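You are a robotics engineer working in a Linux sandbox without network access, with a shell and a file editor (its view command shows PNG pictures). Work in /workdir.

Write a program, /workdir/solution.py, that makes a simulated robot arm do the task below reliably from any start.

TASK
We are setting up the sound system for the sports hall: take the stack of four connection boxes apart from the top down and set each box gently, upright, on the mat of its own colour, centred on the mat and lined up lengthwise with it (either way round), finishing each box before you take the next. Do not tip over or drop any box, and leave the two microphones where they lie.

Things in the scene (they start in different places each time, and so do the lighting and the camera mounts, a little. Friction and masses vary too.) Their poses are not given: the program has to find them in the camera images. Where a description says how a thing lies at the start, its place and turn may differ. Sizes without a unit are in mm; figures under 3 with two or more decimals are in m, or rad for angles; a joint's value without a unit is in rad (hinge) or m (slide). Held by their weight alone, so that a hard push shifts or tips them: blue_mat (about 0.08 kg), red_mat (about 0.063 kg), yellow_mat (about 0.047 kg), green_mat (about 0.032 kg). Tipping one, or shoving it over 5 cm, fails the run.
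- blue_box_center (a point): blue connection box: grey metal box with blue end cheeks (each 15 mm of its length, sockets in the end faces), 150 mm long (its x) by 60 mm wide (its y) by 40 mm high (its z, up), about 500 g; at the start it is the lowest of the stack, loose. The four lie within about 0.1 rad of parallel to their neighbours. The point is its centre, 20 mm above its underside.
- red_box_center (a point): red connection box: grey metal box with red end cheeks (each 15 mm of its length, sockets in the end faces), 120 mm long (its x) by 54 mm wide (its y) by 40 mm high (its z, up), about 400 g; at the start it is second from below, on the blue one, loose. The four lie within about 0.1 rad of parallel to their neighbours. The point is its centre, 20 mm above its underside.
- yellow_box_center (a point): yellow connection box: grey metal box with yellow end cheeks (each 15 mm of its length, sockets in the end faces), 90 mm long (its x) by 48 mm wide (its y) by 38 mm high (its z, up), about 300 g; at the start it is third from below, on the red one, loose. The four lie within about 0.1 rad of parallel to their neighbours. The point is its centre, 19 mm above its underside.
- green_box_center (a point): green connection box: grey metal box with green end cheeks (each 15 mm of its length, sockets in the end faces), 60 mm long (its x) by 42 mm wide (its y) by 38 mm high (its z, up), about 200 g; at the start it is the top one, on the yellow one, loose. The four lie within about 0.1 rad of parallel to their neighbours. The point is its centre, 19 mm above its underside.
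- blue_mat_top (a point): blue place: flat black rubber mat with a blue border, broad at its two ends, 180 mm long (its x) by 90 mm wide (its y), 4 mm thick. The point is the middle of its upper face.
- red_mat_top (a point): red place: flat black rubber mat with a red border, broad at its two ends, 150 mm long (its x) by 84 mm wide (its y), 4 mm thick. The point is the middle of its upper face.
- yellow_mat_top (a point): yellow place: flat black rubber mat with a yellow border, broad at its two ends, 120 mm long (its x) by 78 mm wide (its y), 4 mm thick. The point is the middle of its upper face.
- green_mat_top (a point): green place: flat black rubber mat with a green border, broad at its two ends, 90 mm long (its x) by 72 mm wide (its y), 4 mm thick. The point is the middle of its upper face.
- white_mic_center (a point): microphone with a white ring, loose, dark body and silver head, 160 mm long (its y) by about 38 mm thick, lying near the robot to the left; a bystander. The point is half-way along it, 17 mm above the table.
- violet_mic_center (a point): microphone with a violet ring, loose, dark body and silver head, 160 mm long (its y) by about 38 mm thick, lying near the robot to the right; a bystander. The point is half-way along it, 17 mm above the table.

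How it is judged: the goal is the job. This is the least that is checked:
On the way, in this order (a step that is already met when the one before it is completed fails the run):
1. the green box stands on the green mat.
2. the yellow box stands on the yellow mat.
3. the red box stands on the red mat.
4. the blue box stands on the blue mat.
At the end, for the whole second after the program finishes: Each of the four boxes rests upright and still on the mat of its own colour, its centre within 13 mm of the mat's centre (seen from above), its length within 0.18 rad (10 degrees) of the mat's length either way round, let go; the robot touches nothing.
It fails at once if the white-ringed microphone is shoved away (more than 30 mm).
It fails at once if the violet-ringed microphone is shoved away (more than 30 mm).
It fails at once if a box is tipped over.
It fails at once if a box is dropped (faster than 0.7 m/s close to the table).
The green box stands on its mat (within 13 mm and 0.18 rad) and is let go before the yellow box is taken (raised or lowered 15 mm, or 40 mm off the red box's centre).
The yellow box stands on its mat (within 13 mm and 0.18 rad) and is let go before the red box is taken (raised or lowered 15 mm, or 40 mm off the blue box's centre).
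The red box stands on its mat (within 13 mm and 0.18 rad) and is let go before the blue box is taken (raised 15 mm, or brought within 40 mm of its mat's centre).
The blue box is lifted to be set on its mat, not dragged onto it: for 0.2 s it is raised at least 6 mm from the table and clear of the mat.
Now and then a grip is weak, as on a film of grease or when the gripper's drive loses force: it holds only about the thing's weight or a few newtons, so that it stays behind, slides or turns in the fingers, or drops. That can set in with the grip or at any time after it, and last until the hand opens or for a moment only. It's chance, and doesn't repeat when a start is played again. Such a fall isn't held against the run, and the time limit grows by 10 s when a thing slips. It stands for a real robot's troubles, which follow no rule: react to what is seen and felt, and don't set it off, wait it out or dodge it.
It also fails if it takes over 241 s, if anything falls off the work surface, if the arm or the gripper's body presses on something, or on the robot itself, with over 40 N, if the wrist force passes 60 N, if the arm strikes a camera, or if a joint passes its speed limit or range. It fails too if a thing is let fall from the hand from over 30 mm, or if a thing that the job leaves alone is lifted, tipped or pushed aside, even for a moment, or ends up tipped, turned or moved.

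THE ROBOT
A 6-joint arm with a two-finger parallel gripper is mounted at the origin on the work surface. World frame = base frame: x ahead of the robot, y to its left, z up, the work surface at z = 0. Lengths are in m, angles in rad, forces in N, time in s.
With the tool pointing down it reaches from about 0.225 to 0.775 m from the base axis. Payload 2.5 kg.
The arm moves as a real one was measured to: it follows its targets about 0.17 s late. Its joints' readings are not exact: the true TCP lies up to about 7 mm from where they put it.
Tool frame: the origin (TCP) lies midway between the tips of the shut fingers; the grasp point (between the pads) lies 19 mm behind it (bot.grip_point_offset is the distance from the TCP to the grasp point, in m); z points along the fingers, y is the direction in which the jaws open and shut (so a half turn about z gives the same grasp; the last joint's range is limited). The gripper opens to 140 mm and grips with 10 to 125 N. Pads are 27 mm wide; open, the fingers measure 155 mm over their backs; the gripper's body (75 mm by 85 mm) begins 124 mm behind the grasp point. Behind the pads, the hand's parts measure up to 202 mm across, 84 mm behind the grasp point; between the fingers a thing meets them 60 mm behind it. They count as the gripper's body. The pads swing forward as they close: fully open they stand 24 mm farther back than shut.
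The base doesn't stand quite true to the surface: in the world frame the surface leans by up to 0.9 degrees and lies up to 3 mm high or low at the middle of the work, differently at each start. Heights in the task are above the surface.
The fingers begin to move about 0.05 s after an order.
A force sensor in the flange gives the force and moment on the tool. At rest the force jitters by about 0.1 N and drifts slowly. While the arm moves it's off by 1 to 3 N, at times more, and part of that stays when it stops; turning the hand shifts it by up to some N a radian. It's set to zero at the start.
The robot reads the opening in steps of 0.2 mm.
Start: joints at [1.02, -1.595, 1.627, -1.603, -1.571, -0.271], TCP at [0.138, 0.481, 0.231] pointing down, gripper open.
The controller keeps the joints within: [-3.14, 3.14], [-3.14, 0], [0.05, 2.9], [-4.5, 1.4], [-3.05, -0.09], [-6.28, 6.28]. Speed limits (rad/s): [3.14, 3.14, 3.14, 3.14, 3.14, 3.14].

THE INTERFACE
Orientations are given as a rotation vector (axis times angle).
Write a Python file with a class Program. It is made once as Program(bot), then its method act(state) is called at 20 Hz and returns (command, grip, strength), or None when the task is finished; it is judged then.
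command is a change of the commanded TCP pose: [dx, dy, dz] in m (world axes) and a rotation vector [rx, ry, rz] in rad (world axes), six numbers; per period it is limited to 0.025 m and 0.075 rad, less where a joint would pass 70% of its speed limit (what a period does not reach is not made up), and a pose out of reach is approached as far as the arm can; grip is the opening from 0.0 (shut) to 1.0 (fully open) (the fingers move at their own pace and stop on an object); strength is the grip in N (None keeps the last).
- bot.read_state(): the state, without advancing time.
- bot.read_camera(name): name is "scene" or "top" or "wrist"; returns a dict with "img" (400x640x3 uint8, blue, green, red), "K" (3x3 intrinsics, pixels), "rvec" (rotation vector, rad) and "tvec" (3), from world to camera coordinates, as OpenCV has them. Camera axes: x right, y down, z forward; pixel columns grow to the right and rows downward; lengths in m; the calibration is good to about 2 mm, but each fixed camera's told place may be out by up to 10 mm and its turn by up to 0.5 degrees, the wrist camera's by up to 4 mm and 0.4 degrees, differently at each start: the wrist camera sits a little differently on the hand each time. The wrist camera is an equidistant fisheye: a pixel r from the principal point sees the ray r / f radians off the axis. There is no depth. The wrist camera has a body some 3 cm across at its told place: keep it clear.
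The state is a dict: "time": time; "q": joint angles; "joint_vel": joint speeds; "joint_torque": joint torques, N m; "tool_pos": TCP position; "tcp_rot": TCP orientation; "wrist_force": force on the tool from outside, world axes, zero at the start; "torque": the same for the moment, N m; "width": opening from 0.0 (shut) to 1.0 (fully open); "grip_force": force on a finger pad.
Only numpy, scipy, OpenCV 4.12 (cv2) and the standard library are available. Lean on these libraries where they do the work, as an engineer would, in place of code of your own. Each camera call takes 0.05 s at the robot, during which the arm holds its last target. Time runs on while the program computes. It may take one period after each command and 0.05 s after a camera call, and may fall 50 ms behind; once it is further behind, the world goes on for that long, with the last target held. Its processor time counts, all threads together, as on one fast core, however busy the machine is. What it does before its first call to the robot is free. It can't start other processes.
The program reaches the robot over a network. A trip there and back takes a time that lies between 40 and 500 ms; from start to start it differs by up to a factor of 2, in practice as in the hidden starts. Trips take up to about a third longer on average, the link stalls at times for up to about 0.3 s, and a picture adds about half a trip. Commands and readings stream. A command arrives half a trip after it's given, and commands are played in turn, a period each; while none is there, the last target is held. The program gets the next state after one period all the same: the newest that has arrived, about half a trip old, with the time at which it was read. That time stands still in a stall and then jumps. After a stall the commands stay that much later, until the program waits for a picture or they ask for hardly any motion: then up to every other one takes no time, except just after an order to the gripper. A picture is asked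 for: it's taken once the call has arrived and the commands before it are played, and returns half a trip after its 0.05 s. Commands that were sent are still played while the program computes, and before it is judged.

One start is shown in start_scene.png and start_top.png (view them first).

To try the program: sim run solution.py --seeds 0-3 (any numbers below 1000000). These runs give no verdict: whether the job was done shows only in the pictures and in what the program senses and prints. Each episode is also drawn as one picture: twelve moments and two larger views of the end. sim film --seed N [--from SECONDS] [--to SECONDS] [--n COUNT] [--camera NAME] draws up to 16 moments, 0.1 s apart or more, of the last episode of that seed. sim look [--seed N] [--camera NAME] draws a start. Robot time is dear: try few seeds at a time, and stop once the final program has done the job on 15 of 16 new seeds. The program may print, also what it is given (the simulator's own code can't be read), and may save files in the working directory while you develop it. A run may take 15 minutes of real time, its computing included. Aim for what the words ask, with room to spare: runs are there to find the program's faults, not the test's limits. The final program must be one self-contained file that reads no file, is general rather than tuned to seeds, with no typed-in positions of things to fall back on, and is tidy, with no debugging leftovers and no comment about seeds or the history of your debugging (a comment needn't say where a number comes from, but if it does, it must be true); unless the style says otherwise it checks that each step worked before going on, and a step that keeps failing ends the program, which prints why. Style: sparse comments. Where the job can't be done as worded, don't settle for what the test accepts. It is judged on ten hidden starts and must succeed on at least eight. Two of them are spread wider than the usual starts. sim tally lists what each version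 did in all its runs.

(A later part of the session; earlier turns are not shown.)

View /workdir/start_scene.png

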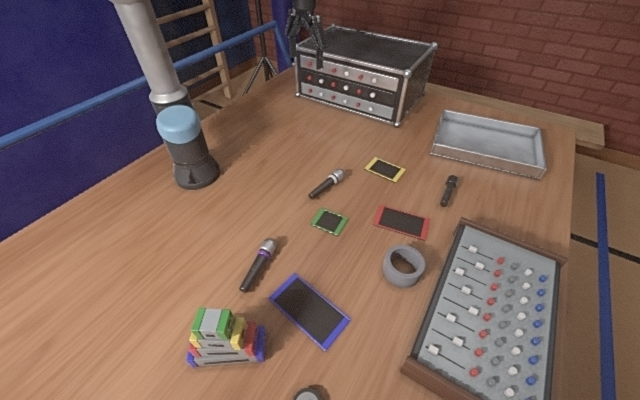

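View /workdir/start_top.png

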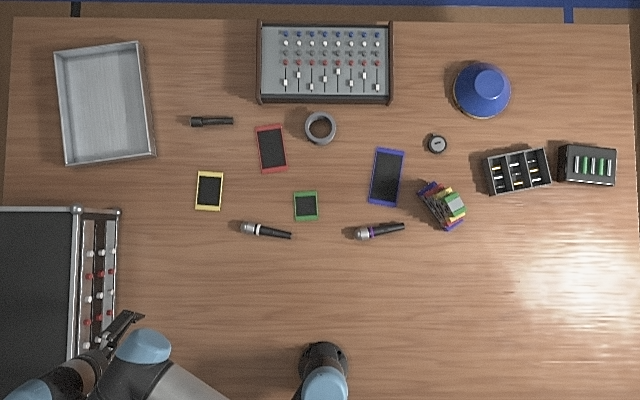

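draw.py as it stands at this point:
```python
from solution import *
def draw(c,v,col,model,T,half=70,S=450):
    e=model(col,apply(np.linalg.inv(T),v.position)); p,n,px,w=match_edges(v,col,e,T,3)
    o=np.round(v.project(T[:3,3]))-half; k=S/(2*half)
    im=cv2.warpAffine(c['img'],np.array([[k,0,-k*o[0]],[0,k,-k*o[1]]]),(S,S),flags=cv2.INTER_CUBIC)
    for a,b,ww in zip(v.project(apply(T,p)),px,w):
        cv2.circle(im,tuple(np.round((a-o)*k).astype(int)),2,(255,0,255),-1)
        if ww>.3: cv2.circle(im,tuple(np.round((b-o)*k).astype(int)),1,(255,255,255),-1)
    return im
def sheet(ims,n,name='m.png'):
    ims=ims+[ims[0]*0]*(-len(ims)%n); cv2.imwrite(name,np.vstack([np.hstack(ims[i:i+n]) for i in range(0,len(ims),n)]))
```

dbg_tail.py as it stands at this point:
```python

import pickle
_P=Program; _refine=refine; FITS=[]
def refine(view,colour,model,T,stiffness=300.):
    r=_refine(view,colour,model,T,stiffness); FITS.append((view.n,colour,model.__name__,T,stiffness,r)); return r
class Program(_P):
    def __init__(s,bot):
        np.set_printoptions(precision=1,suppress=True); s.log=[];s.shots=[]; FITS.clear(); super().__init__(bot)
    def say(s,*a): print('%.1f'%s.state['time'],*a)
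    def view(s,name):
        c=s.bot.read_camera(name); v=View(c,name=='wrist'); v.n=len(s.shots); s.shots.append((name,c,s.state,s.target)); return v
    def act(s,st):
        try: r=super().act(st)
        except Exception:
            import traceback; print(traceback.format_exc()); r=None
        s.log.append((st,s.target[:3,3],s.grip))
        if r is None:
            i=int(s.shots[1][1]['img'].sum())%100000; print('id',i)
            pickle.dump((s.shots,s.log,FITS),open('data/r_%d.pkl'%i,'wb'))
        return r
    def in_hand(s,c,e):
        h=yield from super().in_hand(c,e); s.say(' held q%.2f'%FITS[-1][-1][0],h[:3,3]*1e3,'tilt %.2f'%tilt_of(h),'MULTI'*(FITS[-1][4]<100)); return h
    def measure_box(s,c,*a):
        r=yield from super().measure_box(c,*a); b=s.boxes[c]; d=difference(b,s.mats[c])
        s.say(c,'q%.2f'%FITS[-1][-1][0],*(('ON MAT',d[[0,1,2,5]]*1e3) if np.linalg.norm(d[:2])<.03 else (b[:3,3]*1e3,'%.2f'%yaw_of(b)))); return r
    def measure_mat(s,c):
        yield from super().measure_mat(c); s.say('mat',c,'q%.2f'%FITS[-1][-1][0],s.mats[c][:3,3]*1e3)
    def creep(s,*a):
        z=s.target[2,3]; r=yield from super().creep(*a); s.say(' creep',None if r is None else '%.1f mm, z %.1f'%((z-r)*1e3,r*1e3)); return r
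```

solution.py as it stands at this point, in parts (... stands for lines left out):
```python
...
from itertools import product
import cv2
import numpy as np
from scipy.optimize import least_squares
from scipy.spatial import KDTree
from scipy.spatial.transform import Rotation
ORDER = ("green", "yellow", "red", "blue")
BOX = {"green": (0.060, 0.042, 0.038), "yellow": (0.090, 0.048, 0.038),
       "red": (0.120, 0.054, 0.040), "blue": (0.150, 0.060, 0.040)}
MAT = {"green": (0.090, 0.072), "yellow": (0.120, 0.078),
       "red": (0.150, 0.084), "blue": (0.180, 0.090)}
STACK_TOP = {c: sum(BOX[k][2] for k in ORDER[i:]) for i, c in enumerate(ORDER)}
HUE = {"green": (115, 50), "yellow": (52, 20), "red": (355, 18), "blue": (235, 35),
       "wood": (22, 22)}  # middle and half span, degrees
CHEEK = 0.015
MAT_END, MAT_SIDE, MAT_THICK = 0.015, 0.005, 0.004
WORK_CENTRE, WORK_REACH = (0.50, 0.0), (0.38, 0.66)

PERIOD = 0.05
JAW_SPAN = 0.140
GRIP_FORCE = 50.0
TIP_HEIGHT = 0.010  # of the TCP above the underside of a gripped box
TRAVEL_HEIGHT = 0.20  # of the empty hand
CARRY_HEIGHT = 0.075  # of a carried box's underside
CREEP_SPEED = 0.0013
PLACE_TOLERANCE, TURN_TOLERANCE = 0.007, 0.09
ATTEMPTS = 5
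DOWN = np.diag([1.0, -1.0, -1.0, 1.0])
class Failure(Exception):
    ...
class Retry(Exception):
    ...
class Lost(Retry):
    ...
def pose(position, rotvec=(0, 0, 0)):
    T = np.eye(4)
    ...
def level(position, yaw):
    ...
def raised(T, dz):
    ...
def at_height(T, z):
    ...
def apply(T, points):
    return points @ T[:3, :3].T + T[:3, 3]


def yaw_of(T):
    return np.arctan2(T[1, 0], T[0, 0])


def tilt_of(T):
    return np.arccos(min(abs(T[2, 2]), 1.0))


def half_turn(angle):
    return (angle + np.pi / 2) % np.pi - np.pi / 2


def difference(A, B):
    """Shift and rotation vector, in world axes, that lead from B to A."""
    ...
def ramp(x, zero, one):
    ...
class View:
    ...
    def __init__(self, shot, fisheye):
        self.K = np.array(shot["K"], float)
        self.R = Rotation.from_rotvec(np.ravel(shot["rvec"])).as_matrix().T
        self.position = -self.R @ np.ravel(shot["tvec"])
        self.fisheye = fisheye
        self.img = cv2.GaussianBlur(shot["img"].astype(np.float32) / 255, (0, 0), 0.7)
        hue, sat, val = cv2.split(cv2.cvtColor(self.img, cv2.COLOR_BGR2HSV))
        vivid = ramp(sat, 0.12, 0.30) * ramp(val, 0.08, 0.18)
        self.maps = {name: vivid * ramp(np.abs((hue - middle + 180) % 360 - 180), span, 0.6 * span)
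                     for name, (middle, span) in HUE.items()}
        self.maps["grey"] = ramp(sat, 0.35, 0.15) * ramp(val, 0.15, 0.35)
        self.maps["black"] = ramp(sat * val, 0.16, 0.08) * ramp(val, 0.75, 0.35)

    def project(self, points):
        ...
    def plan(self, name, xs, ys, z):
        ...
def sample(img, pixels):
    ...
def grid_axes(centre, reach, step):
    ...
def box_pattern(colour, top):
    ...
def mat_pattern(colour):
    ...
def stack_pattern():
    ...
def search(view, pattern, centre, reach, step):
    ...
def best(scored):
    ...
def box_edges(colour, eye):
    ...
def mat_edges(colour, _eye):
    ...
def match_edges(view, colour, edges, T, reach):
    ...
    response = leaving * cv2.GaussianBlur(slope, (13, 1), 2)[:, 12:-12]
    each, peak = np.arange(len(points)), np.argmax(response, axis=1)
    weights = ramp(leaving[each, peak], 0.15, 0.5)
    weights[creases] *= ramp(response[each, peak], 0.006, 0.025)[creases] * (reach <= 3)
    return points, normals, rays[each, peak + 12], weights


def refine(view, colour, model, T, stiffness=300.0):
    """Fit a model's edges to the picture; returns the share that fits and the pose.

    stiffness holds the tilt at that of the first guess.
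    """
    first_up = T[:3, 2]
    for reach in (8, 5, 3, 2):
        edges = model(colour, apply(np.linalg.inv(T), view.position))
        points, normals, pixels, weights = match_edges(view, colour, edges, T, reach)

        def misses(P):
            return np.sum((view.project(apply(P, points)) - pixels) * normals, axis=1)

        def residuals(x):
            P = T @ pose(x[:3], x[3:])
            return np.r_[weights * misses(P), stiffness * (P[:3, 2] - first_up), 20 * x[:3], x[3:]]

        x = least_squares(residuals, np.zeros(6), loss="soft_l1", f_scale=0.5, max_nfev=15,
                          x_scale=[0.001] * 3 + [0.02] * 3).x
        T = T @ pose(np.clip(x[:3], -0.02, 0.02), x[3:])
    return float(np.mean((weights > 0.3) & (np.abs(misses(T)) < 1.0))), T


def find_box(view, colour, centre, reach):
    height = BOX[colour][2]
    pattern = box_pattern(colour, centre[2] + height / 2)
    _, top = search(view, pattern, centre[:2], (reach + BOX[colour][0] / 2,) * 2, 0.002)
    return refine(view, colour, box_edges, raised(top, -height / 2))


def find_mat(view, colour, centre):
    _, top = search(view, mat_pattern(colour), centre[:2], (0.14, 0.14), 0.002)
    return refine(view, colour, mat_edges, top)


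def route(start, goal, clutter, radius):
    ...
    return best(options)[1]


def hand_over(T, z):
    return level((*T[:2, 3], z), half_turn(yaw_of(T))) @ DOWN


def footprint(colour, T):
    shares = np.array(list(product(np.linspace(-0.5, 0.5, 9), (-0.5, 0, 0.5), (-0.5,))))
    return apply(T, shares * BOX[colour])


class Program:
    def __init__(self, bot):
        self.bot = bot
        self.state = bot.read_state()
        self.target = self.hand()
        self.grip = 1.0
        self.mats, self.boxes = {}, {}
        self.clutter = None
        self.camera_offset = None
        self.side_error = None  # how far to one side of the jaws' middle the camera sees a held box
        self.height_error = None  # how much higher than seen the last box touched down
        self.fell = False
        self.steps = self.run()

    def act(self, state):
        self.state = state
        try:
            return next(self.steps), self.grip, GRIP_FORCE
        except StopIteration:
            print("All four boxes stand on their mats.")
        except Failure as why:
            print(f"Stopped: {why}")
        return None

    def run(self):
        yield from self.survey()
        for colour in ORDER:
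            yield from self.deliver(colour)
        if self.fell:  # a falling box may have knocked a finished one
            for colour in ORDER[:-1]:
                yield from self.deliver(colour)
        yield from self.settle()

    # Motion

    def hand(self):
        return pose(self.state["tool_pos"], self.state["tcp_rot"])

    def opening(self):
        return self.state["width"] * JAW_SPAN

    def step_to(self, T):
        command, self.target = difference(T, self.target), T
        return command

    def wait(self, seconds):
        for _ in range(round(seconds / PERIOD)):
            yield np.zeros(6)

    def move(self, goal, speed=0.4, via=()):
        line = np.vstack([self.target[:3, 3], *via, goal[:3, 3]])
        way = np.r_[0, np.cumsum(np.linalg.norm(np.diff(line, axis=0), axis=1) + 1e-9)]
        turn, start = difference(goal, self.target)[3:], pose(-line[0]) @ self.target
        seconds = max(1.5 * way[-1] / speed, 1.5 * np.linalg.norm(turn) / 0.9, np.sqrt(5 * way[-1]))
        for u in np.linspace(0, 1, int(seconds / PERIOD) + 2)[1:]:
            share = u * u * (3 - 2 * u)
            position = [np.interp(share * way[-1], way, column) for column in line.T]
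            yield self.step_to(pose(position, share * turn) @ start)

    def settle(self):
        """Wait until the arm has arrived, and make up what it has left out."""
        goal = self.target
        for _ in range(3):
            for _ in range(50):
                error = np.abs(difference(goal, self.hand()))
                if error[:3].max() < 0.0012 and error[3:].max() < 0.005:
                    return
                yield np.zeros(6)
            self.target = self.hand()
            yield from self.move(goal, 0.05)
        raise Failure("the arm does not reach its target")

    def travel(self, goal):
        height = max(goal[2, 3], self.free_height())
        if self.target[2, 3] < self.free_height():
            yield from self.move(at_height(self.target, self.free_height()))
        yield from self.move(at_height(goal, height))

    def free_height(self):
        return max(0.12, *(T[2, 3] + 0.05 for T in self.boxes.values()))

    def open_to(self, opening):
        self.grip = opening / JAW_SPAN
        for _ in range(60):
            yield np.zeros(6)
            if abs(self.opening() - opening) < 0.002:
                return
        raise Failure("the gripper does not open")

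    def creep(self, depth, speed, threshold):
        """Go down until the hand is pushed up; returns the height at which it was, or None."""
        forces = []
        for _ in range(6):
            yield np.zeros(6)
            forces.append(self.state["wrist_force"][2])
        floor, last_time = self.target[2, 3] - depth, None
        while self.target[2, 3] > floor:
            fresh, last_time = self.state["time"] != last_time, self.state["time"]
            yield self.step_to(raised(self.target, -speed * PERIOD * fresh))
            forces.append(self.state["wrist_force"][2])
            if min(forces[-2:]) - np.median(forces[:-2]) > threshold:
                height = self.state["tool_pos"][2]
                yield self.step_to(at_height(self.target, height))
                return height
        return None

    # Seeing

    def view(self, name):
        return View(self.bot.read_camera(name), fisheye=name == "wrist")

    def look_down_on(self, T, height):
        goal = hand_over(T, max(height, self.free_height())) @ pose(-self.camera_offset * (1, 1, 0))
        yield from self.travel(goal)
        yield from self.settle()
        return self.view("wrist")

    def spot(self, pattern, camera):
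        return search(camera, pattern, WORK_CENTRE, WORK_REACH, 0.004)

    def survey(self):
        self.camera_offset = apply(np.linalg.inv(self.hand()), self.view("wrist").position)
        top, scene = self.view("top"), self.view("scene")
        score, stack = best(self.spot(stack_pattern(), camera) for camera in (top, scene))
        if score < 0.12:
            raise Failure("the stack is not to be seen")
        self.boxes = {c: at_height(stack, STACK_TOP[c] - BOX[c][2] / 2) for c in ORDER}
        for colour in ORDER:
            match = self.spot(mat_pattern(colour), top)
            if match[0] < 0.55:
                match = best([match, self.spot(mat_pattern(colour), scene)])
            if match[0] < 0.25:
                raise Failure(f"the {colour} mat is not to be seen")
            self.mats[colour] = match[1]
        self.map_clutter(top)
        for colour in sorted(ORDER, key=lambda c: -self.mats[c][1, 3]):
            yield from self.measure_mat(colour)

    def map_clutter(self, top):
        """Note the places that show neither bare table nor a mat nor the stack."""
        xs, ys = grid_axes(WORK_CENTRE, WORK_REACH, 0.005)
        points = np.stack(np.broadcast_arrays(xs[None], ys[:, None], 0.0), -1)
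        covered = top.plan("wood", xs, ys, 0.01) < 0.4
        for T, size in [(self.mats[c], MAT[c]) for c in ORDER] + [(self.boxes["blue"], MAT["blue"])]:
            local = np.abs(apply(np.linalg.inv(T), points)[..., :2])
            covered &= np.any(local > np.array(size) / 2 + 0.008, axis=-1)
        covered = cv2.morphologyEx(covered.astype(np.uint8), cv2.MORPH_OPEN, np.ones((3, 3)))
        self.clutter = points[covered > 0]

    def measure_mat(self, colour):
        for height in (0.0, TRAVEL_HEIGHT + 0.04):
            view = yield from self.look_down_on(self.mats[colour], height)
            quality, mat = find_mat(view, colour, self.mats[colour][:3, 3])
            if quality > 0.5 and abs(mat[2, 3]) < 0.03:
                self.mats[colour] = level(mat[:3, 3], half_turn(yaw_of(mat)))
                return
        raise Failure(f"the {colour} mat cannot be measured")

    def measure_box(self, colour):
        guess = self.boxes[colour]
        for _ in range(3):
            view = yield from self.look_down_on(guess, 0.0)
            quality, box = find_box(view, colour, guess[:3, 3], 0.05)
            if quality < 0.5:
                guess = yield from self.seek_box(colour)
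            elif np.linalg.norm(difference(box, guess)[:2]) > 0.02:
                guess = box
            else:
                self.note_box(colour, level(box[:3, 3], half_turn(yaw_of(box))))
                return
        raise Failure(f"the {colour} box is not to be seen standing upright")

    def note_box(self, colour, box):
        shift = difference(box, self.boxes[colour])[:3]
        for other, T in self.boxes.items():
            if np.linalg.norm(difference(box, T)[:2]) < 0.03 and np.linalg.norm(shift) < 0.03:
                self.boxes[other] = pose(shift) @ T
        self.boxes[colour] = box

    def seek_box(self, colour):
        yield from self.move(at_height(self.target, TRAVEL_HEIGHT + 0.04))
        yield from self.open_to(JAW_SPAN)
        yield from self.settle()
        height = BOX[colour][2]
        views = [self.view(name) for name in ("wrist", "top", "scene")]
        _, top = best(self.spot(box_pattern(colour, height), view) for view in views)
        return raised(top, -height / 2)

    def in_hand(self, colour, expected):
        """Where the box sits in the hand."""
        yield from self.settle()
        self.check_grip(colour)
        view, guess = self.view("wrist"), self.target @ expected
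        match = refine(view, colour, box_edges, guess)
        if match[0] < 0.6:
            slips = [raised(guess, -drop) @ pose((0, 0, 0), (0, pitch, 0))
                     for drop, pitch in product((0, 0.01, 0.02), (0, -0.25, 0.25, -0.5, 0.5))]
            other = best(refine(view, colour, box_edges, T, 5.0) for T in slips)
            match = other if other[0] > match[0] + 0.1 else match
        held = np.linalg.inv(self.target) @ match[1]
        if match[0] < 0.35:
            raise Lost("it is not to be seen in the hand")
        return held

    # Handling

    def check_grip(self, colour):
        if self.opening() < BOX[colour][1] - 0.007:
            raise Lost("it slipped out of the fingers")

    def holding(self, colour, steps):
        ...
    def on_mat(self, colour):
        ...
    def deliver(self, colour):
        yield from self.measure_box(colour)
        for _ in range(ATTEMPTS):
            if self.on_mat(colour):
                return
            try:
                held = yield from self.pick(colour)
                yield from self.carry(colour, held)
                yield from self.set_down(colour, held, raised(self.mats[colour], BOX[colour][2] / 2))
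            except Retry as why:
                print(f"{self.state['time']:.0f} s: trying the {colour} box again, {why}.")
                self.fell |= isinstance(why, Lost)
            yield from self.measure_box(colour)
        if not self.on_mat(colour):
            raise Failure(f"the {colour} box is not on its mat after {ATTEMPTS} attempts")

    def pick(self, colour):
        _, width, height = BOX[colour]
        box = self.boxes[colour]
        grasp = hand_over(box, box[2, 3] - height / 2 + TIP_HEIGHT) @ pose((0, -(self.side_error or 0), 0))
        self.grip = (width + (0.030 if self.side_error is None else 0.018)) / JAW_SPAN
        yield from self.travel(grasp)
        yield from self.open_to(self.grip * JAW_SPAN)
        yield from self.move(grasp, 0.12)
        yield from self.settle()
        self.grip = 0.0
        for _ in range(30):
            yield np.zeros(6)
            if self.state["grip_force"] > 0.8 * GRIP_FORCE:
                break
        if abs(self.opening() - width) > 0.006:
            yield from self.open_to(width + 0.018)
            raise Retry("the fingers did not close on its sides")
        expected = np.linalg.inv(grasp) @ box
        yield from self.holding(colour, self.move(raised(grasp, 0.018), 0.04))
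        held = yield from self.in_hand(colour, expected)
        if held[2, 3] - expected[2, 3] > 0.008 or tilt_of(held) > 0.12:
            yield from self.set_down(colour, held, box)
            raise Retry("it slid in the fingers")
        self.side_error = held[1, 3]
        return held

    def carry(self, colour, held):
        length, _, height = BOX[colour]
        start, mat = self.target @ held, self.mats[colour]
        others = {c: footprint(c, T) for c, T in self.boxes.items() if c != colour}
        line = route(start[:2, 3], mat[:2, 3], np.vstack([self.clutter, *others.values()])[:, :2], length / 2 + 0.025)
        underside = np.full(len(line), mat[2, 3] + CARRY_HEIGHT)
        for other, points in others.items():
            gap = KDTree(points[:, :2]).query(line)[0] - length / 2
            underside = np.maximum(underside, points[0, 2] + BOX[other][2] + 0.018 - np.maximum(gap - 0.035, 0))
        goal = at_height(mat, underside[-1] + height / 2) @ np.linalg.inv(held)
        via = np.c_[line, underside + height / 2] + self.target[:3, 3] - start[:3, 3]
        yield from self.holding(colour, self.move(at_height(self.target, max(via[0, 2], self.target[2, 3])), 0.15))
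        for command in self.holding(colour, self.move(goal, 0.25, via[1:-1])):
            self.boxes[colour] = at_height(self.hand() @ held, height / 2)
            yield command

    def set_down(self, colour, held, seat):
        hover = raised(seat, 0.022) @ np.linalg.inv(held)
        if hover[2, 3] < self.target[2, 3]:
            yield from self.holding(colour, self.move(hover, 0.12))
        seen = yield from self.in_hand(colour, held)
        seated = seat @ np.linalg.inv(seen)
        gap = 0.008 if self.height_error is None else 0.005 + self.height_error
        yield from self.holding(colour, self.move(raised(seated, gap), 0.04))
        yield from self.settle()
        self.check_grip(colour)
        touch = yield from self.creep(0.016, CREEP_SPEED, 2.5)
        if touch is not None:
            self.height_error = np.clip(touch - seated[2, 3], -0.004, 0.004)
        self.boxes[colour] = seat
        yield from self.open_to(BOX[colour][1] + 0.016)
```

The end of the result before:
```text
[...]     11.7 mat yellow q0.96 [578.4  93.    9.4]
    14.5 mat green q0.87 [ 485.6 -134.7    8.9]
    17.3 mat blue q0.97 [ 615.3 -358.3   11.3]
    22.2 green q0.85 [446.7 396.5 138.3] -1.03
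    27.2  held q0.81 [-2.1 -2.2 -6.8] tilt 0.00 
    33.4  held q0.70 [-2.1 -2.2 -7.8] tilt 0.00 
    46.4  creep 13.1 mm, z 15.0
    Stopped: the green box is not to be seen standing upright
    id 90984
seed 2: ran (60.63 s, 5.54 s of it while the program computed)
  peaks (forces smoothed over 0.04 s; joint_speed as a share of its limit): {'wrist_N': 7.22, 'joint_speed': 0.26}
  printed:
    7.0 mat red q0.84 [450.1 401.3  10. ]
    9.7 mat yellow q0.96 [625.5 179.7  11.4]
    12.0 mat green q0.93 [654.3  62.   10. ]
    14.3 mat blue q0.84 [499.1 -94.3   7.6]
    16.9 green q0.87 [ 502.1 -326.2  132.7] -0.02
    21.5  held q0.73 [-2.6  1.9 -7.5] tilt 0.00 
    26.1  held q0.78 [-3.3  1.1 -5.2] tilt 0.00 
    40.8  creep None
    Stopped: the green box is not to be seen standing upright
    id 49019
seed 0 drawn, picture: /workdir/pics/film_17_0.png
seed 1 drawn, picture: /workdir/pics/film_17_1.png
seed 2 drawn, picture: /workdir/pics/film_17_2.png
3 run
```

```bash
cd /workdir; cat > t5.py <<'E'
from draw import *
import pickle,sys
ims=[]
for i in sys.argv[1:]:
    shots,log,fits=pickle.load(open(f'data/r_{i}.pkl','rb')); seen=set()
    for n,col,m,T0,stiff,(q,T) in fits:
        if n in seen: continue
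        seen.add(n); c=shots[n][1]; v=View(c,True)
        im=draw(c,v,col,globals()[m],T,60+14*ORDER.index(col),400); cv2.putText(im,f'{i} {n} q{q:.2f}',(5,20),0,.6,(255,255,255),2); ims.append(im)
sheet(ims[:25],5)
E
python3 t5.py 17193 90984
```

View /workdir/m.png

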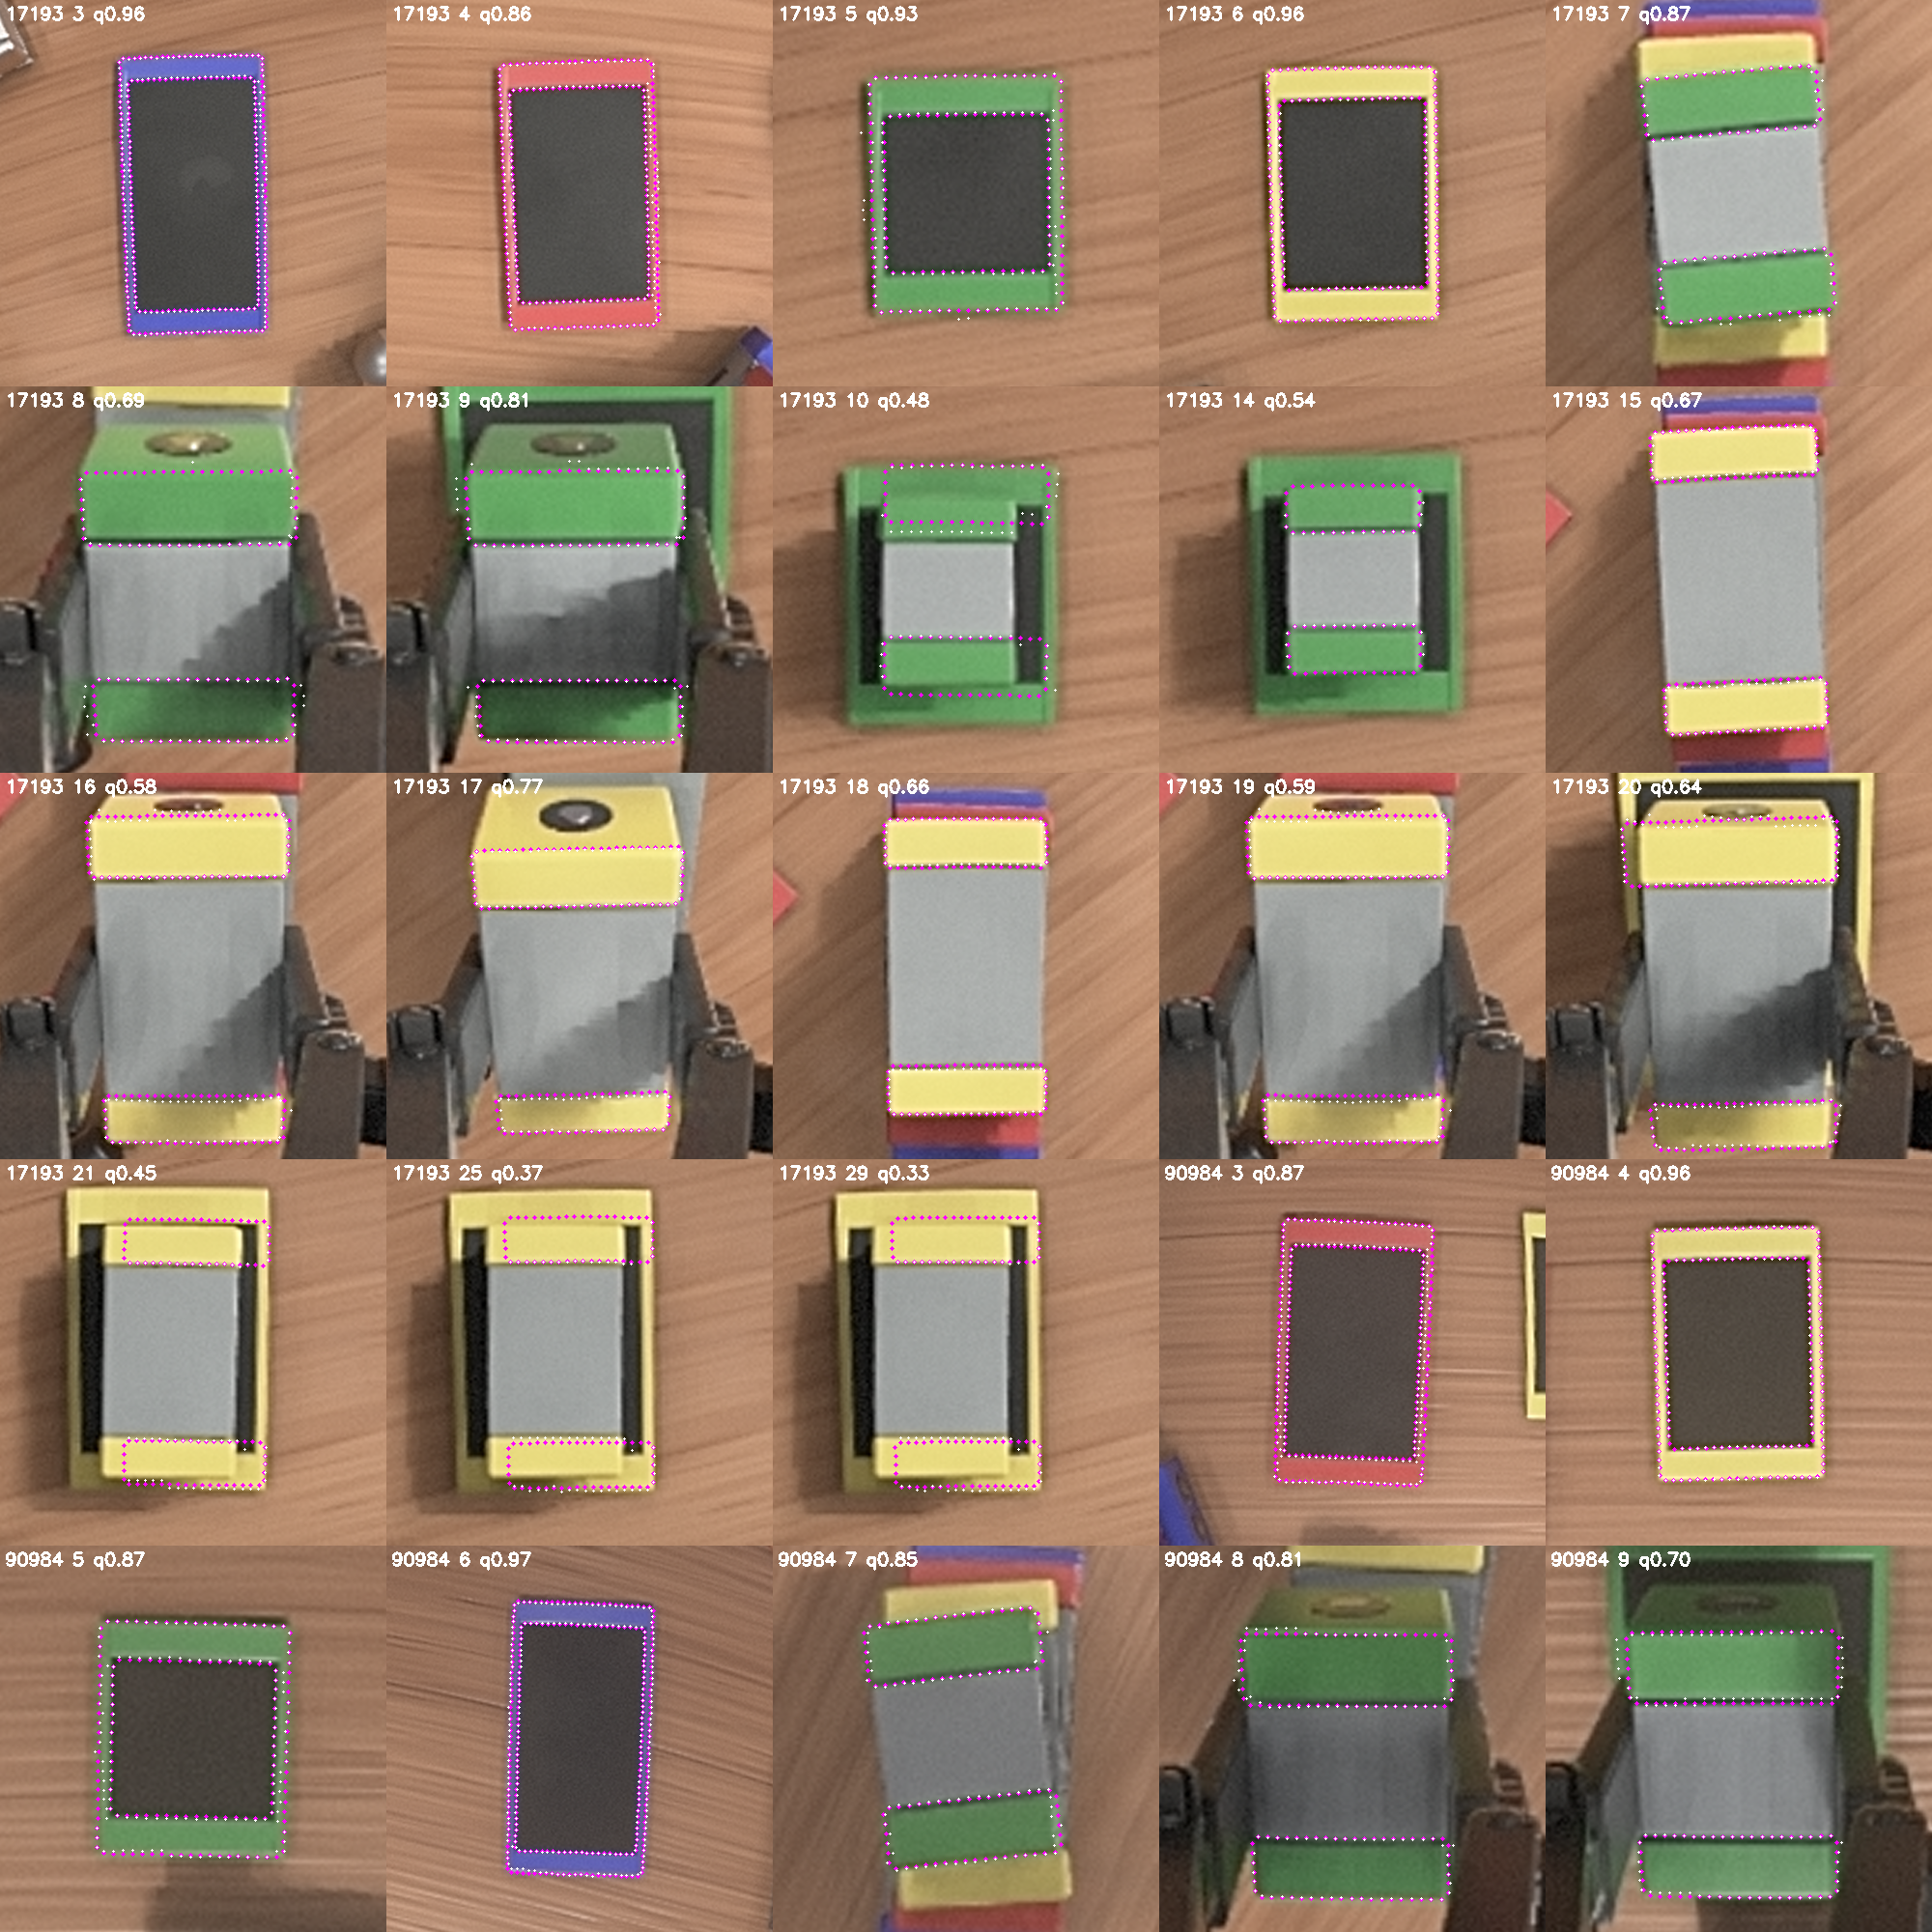

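```bash
cd /workdir; cat > t6.py <<'E'
from draw import *
import pickle,sys
np.set_printoptions(precision=1,suppress=True,linewidth=200)
for gam in (1,2.2):
 print('gamma',gam)
 for i in (17193,90984,49019):
    shots,log,fits=pickle.load(open(f'data/r_{i}.pkl','rb')); seen=set()
    for n,col,m,T0,stiff,(q,T) in fits:
        if n in seen or q<.55: continue
        seen.add(n); c=shots[n][1]; v=View(c,True)
        v.img=cv2.GaussianBlur((c['img'].astype('f4')/255)**gam,(0,0),.7)
        pos=[]
        for e in globals()[m](col,apply(np.linalg.inv(T),v.position)):
            p,nn,px,w=match_edges(v,col,[e],T,2); ax=int(abs(e[0][1]-e[1][1])<1e-9); d=np.eye(3)[ax]*1e-3
            a=v.project(apply(T,p)); g=np.sum((v.project(apply(T,p+d))-a)*nn,1)
            pos.append(np.median(p[:,ax]*1e3+np.sum((px-a)*nn,1)/g))
        p=np.array(pos)
        if m[0]=='m': r=np.array([p[1]-p[0],p[3]-p[2],p[5]-p[4]+30,p[7]-p[6]+10])-np.tile(MAT[col],2)*1e3
        else: r=np.array([p[5]-p[0],p[3]-p[2],p[4]-p[1]+30,p[7]-p[6]])-np.tile(BOX[col][:2],2)*1e3
        print(i,n,col,m[:3],'z %.1f'%(T[2,3]*1e3),r)
E
python3 t6.py
python3 - <<'E'
import pickle,numpy as np
shots,log,fits=pickle.load(open('/workdir/data/r_17193.pkl','rb'))
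import cv2
o=[]
for n in (7,15,6):
    im=shots[n][1]['img'][45:185,285:375]; o.append(cv2.resize(im,None,fx=7,fy=7,interpolation=0))
cv2.imwrite('/workdir/m.png',np.hstack(o))
E
```

View /workdir/m.png

```text
gamma 1
17193 3 blue mat z 18.9 [-0.3 -0.6  0.9  0.3]
17193 4 red mat z 14.3 [-0.3 -2.2  0.9  0.3]
17193 5 green mat z 12.8 [-0.6 -0.3  1.2  0.9]
17193 6 yellow mat z 11.2 [0. 0. 0. 0.]
17193 7 green box z 137.9 [ 0.4 -0.4  0.  -0.9]
17193 8 green box z 158.6 [-0.6  1.9  0.  -1.3]
17193 9 green box z 55.4 [ 0.1  1.1 -0.2  1.4]
17193 15 yellow box z 106.8 [-0.4 -0.4  1.9 -0.5]
17193 16 yellow box z 125.1 [-1.5 -0.7  1.6 -0.8]
17193 17 yellow box z 106.2 [-0.9 -1.4  1.7 -0.5]
17193 18 yellow box z 107.0 [-0.4 -0.8  2.2 -0.4]
17193 19 yellow box z 125.0 [-1.5 -0.5  1.6 -0.8]
17193 20 yellow box z 60.5 [-1.5  0.2  0.7  0.5]
90984 3 red mat z 7.7 [-0.5 -2.8  1.6  0.6]
90984 4 yellow mat z 9.4 [ 0.   0.  -0.2 -0.2]
90984 5 green mat z 8.9 [ 0.  -0.8  1.9  0.2]
90984 6 blue mat z 11.3 [-1.3  0.6  1.  -0.6]
90984 7 green box z 138.3 [ 0.6 -1.8 -0.4 -1. ]
90984 8 green box z 154.2 [-0.2  0.2  0.   0.7]
90984 9 green box z 50.8 [-0.5  0.6  1.   2. ]
49019 3 red mat z 10.0 [ 0.3 -2.5  0.9  0.3]
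49019 4 yellow mat z 11.4 [ 0.   0.3 -0.3 -0.3]
49019 5 green mat z 10.0 [-0.3 -0.2  1.2  0.5]
49019 6 blue mat z 7.6 [-0.7 -0.6  0.6  0. ]
49019 7 green box z 132.7 [ 0.8 -2.1 -0.4 -0.8]
49019 8 green box z 149.2 [-1.   0.7  1.1 -0.2]
49019 9 green box z 48.7 [-0.2  1.6 -0.2  0.5]
gamma 2.2
17193 3 blue mat z 18.9 [-1.6 -0.3  1.6  0.3]
17193 4 red mat z 14.3 [-0.8 -1.9  0.9  0.3]
17193 5 green mat z 12.8 [-0.6 -0.6  1.4  0.9]
17193 6 yellow mat z 11.2 [0. 0. 0. 0.]
17193 7 green box z 137.9 [ 0.2 -0.5 -0.2  0. ]
17193 8 green box z 158.6 [ 0.   1.2 -0.3 -1.3]
17193 9 green box z 55.4 [ 0.3  1.1 -0.3  1.3]
17193 15 yellow box z 106.8 [-0.6 -0.6  2.1 -0.8]
17193 16 yellow box z 125.1 [-1.7 -1.2  1.6 -1.1]
17193 17 yellow box z 106.2 [-0.9 -1.5  1.7 -0.5]
17193 18 yellow box z 107.0 [-0.6 -0.8  2.2 -0.8]
17193 19 yellow box z 125.0 [-1.6 -1.1  1.6 -1.1]
17193 20 yellow box z 60.5 [-1.8 -1.7  1.   0.3]
90984 3 red mat z 7.7 [ 0.5 -2.8  1.9  0.6]
90984 4 yellow mat z 9.4 [0. 0. 0. 0.]
90984 5 green mat z 8.9 [-0.3 -0.8  2.   0.6]
90984 6 blue mat z 11.3 [-1.3  0.6  1.  -0.3]
90984 7 green box z 138.3 [ 0.8 -1.7 -0.8 -1.2]
90984 8 green box z 154.2 [ 1.2  0.3  0.  -0.7]
90984 9 green box z 50.8 [-0.7  0.5  0.8  1.9]
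49019 3 red mat z 10.0 [ 0.2 -2.8  1.1  0.3]
49019 4 yellow mat z 11.4 [-0.3  0.  -0.3  0. ]
49019 5 green mat z 10.0 [-0.9 -1.1  1.6  0.5]
49019 6 blue mat z 7.6 [-0.5 -0.3  1.3  0.3]
49019 7 green box z 132.7 [ 0.8 -2.3 -0.8 -0.8]
49019 8 green box z 149.2 [-0.8  0.5  1.2 -0.8]
49019 9 green box z 48.7 [ 0.   1.5 -0.2  0.3]
```

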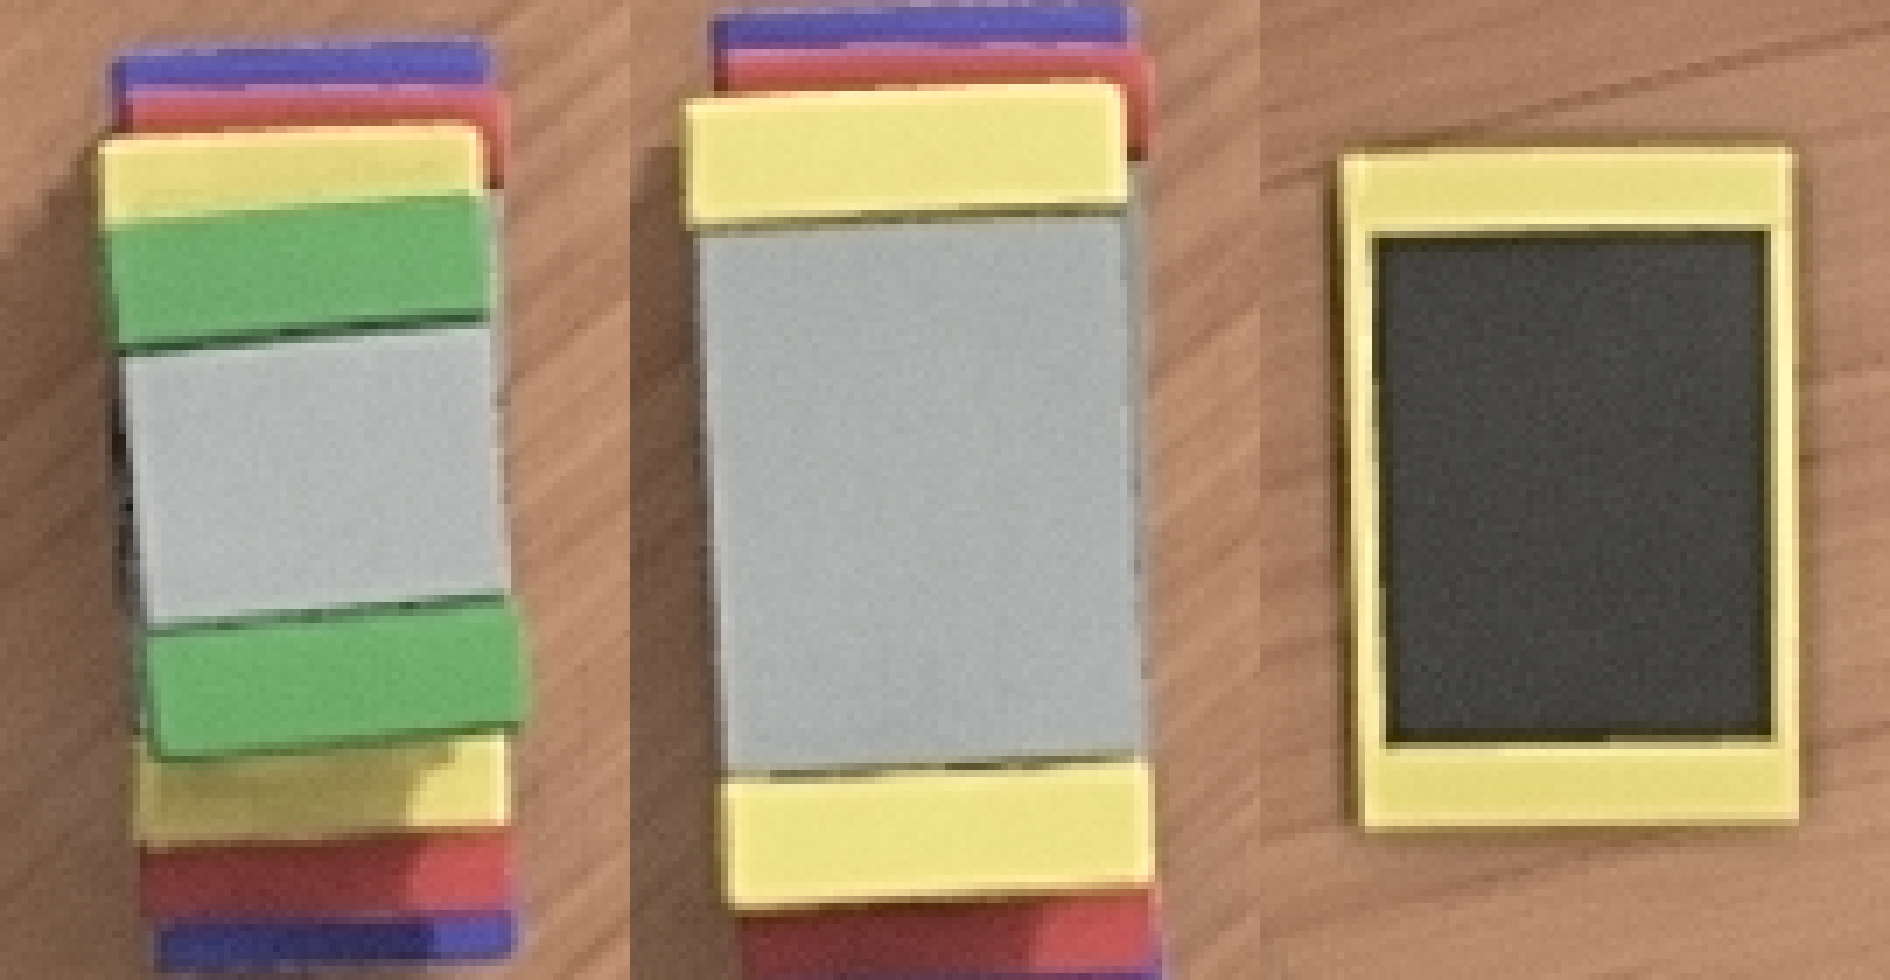

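```bash
cd /workdir; cat > ed.py <<'E'
s=open('solution.py').read()
def rep(a,b):
    global s
    assert s.count(a)==1,(s.count(a),a); s=s.replace(a,b)
def between(a,b,new):
    global s
    i=s.index(a); j=s.index(b,i) if b else len(s); s=s[:i]+new+s[j:]
def save(): open('solution.py','w').write(s)
E
python3 - <<'E'
from ed import *
rep('ramp(sat, 0.35, 0.15) * ramp(val, 0.15, 0.35)','ramp(sat, 0.35, 0.15) * ramp(val, 0.1, 0.65)')
between('def refine','def find_mat','''def refine(view, colour, model, T):
    """Fit a level model's edges to the picture; returns the share that fits and the pose."""
    for reach in (4, 3, 2, 2):
        edges = model(colour, apply(np.linalg.inv(T), view.position))
        points, normals, pixels, weights = match_edges(view, colour, edges, T, reach)

        def misses(P):
            return np.sum((view.project(apply(P, points)) - pixels) * normals, axis=1)

        x = least_squares(lambda x: np.r_[weights * misses(T @ level(x[:3], x[3])), 100 * x[:3], 5 * x[3]],
                          np.zeros(4), loss="soft_l1", f_scale=0.7, x_scale=[0.001, 0.001, 0.003, 0.02]).x
        T = T @ level(x[:3], x[3])
    return np.mean((weights > 0.3) & (np.abs(misses(T)) < 1.5)), T


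def find_box(view, colour, centre):
    length, _, height = BOX[colour]
    pattern = box_pattern(colour, centre[2] + height / 2)
    _, top = search(view, pattern, centre[:2], (0.05 + length / 2,) * 2, 0.002)
    return refine(view, colour, box_edges, raised(top, -height / 2))


def find_slip(view, colour, T):
    """How well a held box's two seams are seen, and its slide and pitch away from the pose T."""
    length, width, height = BOX[colour]
    steps = np.linspace(-0.005, 0.005, 12)
    weights = steps * np.exp(-(steps / 0.003) ** 2)
    points = np.array([(end * (length / 2 - CHEEK + step), share * width, height / 2)
                       for end, share, step in product((-1, 1), (-0.25, -0.08, 0.08, 0.25), steps)])
    slides = np.arange(-0.015, 0.035, 0.0005)
    matches = []
    for pitch in np.arange(-0.6, 0.6, 0.015):
        moved = apply(T @ pose((0, 0, 0), (0, pitch, 0)), points) - slides[:, None, None] * (0, 0, 1)
        member = sample(view.maps[colour], view.project(moved)).reshape(len(slides), 2, -1, len(steps))
        contrast = np.clip(member.mean(axis=2) @ weights / weights.clip(0).sum(), 0, 1)
        score = np.sqrt(contrast.prod(axis=1)) - 0.3 * pitch ** 2
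        matches.append((score.max(), np.array([slides[score.argmax()], pitch])))
    return best(matches)


''')
rep('TIP_HEIGHT = 0.010','TIP_HEIGHT = 0.008')
rep('''            yield from self.measure_mat(colour)
''','''            yield from self.measure_mat(colour)
        self.boxes = {c: raised(T, self.table_height(T)) for c, T in self.boxes.items()}

    def table_height(self, T):
        """Height of the surface under T, on a nearly level plane through the mats."""
        tops = np.array([mat[:3, 3] for mat in self.mats.values()])
        middle = tops.mean(axis=0)
        xy, z = (tops - middle)[:, :2], (tops - middle)[:, 2]
        slope = np.linalg.solve(xy.T @ xy + 0.03 * np.eye(2), xy.T @ z)
        return middle[2] + slope @ (T[:2, 3] - middle[:2]) - MAT_THICK
''')
rep('guess[:3, 3], 0.05)\n            if quality < 0.5:','guess[:3, 3])\n            if quality < 0.4:')
rep('self.note_box(colour, level(box[:3, 3], half_turn(yaw_of(box))))','self.boxes[colour] = self.resting(colour, box)')
between('    def note_box','    def seek_box','''    def resting(self, colour, box):
        """The seen pose at the height of what the box stands on, which is known better than it is seen."""
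        centre, half = box[:3, 3], BOX[colour][2] / 2
        on_a_mat = any(covers(mat, MAT[c], centre) for c, mat in self.mats.items())
        supports = [self.table_height(box) + MAT_THICK * on_a_mat]
        supports += [T[2, 3] + BOX[c][2] / 2 for c, T in self.boxes.items()
                     if c != colour and covers(T, BOX[c], centre, 0.02)]
        z = min(np.array(supports) + half, key=lambda z: abs(z - centre[2]))
        return level((*centre[:2], z if centre[2] - z < 0.018 else centre[2]), half_turn(yaw_of(box)))

''')
rep('''            local = np.abs(apply(np.linalg.inv(T), points)[..., :2])
            covered &= np.any(local > np.array(size) / 2 + 0.008, axis=-1)
''','''            covered &= ~covers(T, size, points, 0.008)
''')
rep('def footprint','''def covers(T, size, points, margin=0.0):
    return np.all(np.abs(apply(np.linalg.inv(T), points)[..., :2]) < np.array(size[:2]) / 2 + margin, axis=-1)


def footprint''')
between('def tilt_of','def half_turn','')
between('    def in_hand','    # Handling','''    def slip(self, colour):
        """The held box's slide and pitch since it was gripped."""
        yield from self.settle()
        self.check_grip(colour)
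        score, slip = find_slip(self.view("wrist"), colour, self.target @ self.held)
        if score < 0.3:
            raise Lost("it is not to be seen in the hand")
        return slip - self.slip_zero

''')
rep('''        self.fell = False
''','''        self.held = None  # the gripped box's pose in the tool frame
        self.slip_zero = None
        self.fell = False
''')
between('                held = yield from self.pick','            except Retry','''                yield from self.pick(colour)
                yield from self.carry(colour)
                yield from self.set_down(colour, raised(self.mats[colour], BOX[colour][2] / 2))
''')
between('        expected = np.linalg.inv(grasp)','        length, _, height = BOX[colour]\n        start','''        self.held = np.linalg.inv(grasp) @ box
        view = self.view("wrist")
        quality, seen = refine(view, colour, box_edges, box)
        if quality > 0.5 and self.side_error is None:
            self.side_error = np.clip((np.linalg.inv(grasp) @ seen)[1, 3], -0.006, 0.006)
        _, self.slip_zero = find_slip(view, colour, box)
        yield from self.holding(colour, self.move(raised(grasp, 0.018), 0.04))
        slide, pitch = yield from self.slip(colour)
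        if slide > 0.005 or abs(pitch) > 0.15:
            yield from self.set_down(colour, box)
            raise Retry("it slid in the fingers")

    def carry(self, colour):
        held = self.held
''')
between('    def set_down',None,'''    def set_down(self, colour, seat):
        length, width, _ = BOX[colour]
        hover = raised(seat, 0.028) @ np.linalg.inv(self.held)
        if hover[2, 3] < self.target[2, 3]:
            yield from self.holding(colour, self.move(hover, 0.12))
        slide, pitch = yield from self.slip(colour)
        gap = 0.007 if self.height_error is None else 0.005 + self.height_error
        steady = abs(slide) < 0.003 and abs(pitch) * length / 2 < 0.003
        held = self.held
        if not steady:
            held, gap = held @ pose((0, 0, -slide), (0, pitch, 0)), gap + 0.005
        seated = seat @ np.linalg.inv(held)
        yield from self.holding(colour, self.move(raised(seated, gap), 0.04))
        yield from self.settle()
        self.check_grip(colour)
        touch = yield from self.creep(gap + 0.009, CREEP_SPEED, 2.5)
        if steady and touch is not None:
            self.height_error = np.clip(touch - seated[2, 3], -0.003, 0.003)
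        self.boxes[colour] = seat
        yield from self.open_to(width + 0.016)
''')
save()
d=open('dbg_tail.py').read()
d=d.replace("T,stiffness=300.):","T,stiffness=0):").replace("model,T,stiffness); FITS","model,T); FITS")
i=d.index('    def in_hand');j=d.index('    def measure_box')
d=d[:i]+'''    def slip(s,c):
        h=yield from super().slip(c); s.say(' slip',h*1e3,'zero',s.slip_zero*1e3,'w %.1f'%(s.opening()*1e3)); return h
'''+d[j:]
open('dbg_tail.py','w').write(d)
E
cat > t7.py <<'E'
from draw import *
import pickle,sys,time
np.set_printoptions(precision=1,suppress=True,linewidth=200)
for i in (17193,90984,49019):
    shots,log,fits=pickle.load(open(f'data/r_{i}.pkl','rb')); seen=set()
    for n,col,m,T0,stiff,(q,T) in fits:
        if n in seen: continue
        seen.add(n); c=shots[n][1]; v=View(c,True);t=time.process_time()
        if m[0]=='m': q,T=find_mat(v,col,T0[:3,3]); r=T[:3,3]
        elif np.linalg.norm(v.position[:2]-T0[:2,3])<.05: q,T=find_box(v,col,T0[:3,3]); r=np.r_[T[:3,3],yaw_of(T)]
        else: m='slip';q,r=find_slip(v,col,shots[n][3]@DOWN@pose((0,0,.009)))
        print(i,n,col,m,'%.2f'%q,r*1e3,'%.2fs'%(time.process_time()-t))
E
python3 t7.py
```

```text
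17193 3 blue mat_edges 0.97 [527.7 451.5  18.9] 0.25s
17193 4 red mat_edges 0.93 [613.5 193.1  14.2] 0.24s
17193 5 green mat_edges 0.94 [ 535.4 -135.9   12.9] 0.19s
17193 6 yellow mat_edges 0.96 [ 510.8 -329.3   11.2] 0.20s
17193 7 green box_edges 0.91 [ 475.7  106.2  138.4 -611.2] 0.10s
17193 8 green slip 0.98 [-7.5  0. ] 0.05s
17193 9 green slip 0.97 [-8.  0.] 0.05s
17193 10 green box_edges 0.56 [ 536.8 -135.5   22.3 -164.4] 0.09s
17193 14 green box_edges 0.56 [ 536.8 -135.3   22.4 -165.2] 0.09s
17193 15 yellow box_edges 0.92 [ 475.8  107.9  107.1 -650.9] 0.12s
17193 16 yellow slip 0.97 [  1. -30.] 0.05s
17193 17 yellow slip 0.93 [   3.5 -240. ] 0.05s
17193 18 yellow box_edges 0.87 [ 475.2  106.5  107.3 -644.3] 0.12s
17193 19 yellow slip 0.96 [  1. -30.] 0.05s
17193 20 yellow slip 0.97 [  1. -45.] 0.05s
17193 21 yellow box_edges 0.58 [ 505.9 -329.5   38.2 -269.2] 0.13s
17193 25 yellow box_edges 0.51 [ 504.8 -329.8   43.7 -259.2] 0.16s
17193 29 yellow box_edges 0.51 [ 504.9 -329.8   43.4 -260.8] 0.12s
90984 3 red mat_edges 0.87 [553.8 232.4   7.6] 0.24s
90984 4 yellow mat_edges 0.96 [578.4  93.    9.5] 0.21s
90984 5 green mat_edges 0.89 [ 485.6 -134.7    8.8] 0.18s
90984 6 blue mat_edges 0.98 [ 615.3 -358.3   11.2] 0.26s
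90984 7 green box_edges 0.91 [  446.8   396.6   138.3 -1036.5] 0.11s
90984 8 green slip 0.96 [-4. 30.] 0.05s
90984 9 green slip 0.92 [-5.5 30. ] 0.05s
90984 10 green box_edges 0.59 [ 487.5 -135.1   21.9  -32.6] 0.12s
90984 14 green box_edges 0.56 [ 487.3 -135.1   22.3  -28. ] 0.09s
90984 18 green box_edges 0.57 [ 487.3 -135.    22.8  -30.7] 0.09s
49019 3 red mat_edges 0.86 [450.1 401.4   9.9] 0.22s
49019 4 yellow mat_edges 0.96 [625.5 179.7  11.4] 0.19s
49019 5 green mat_edges 0.94 [654.3  62.    9.8] 0.18s
49019 6 blue mat_edges 0.89 [499.1 -94.3   7.5] 0.25s
49019 7 green box_edges 0.91 [ 502.1 -326.   132.2  -22.1] 0.11s
49019 8 green slip 0.97 [ -1. -45.] 0.05s
49019 9 green slip 0.97 [ -3. -15.] 0.05s
49019 10 green box_edges 0.49 [659.6  57.3  70.1  38.6] 0.10s
49019 14 green box_edges 0.39 [658.7  60.   43.   56.7] 0.11s
49019 18 green box_edges 0.37 [658.7  60.2  42.9  58.3] 0.09s
```

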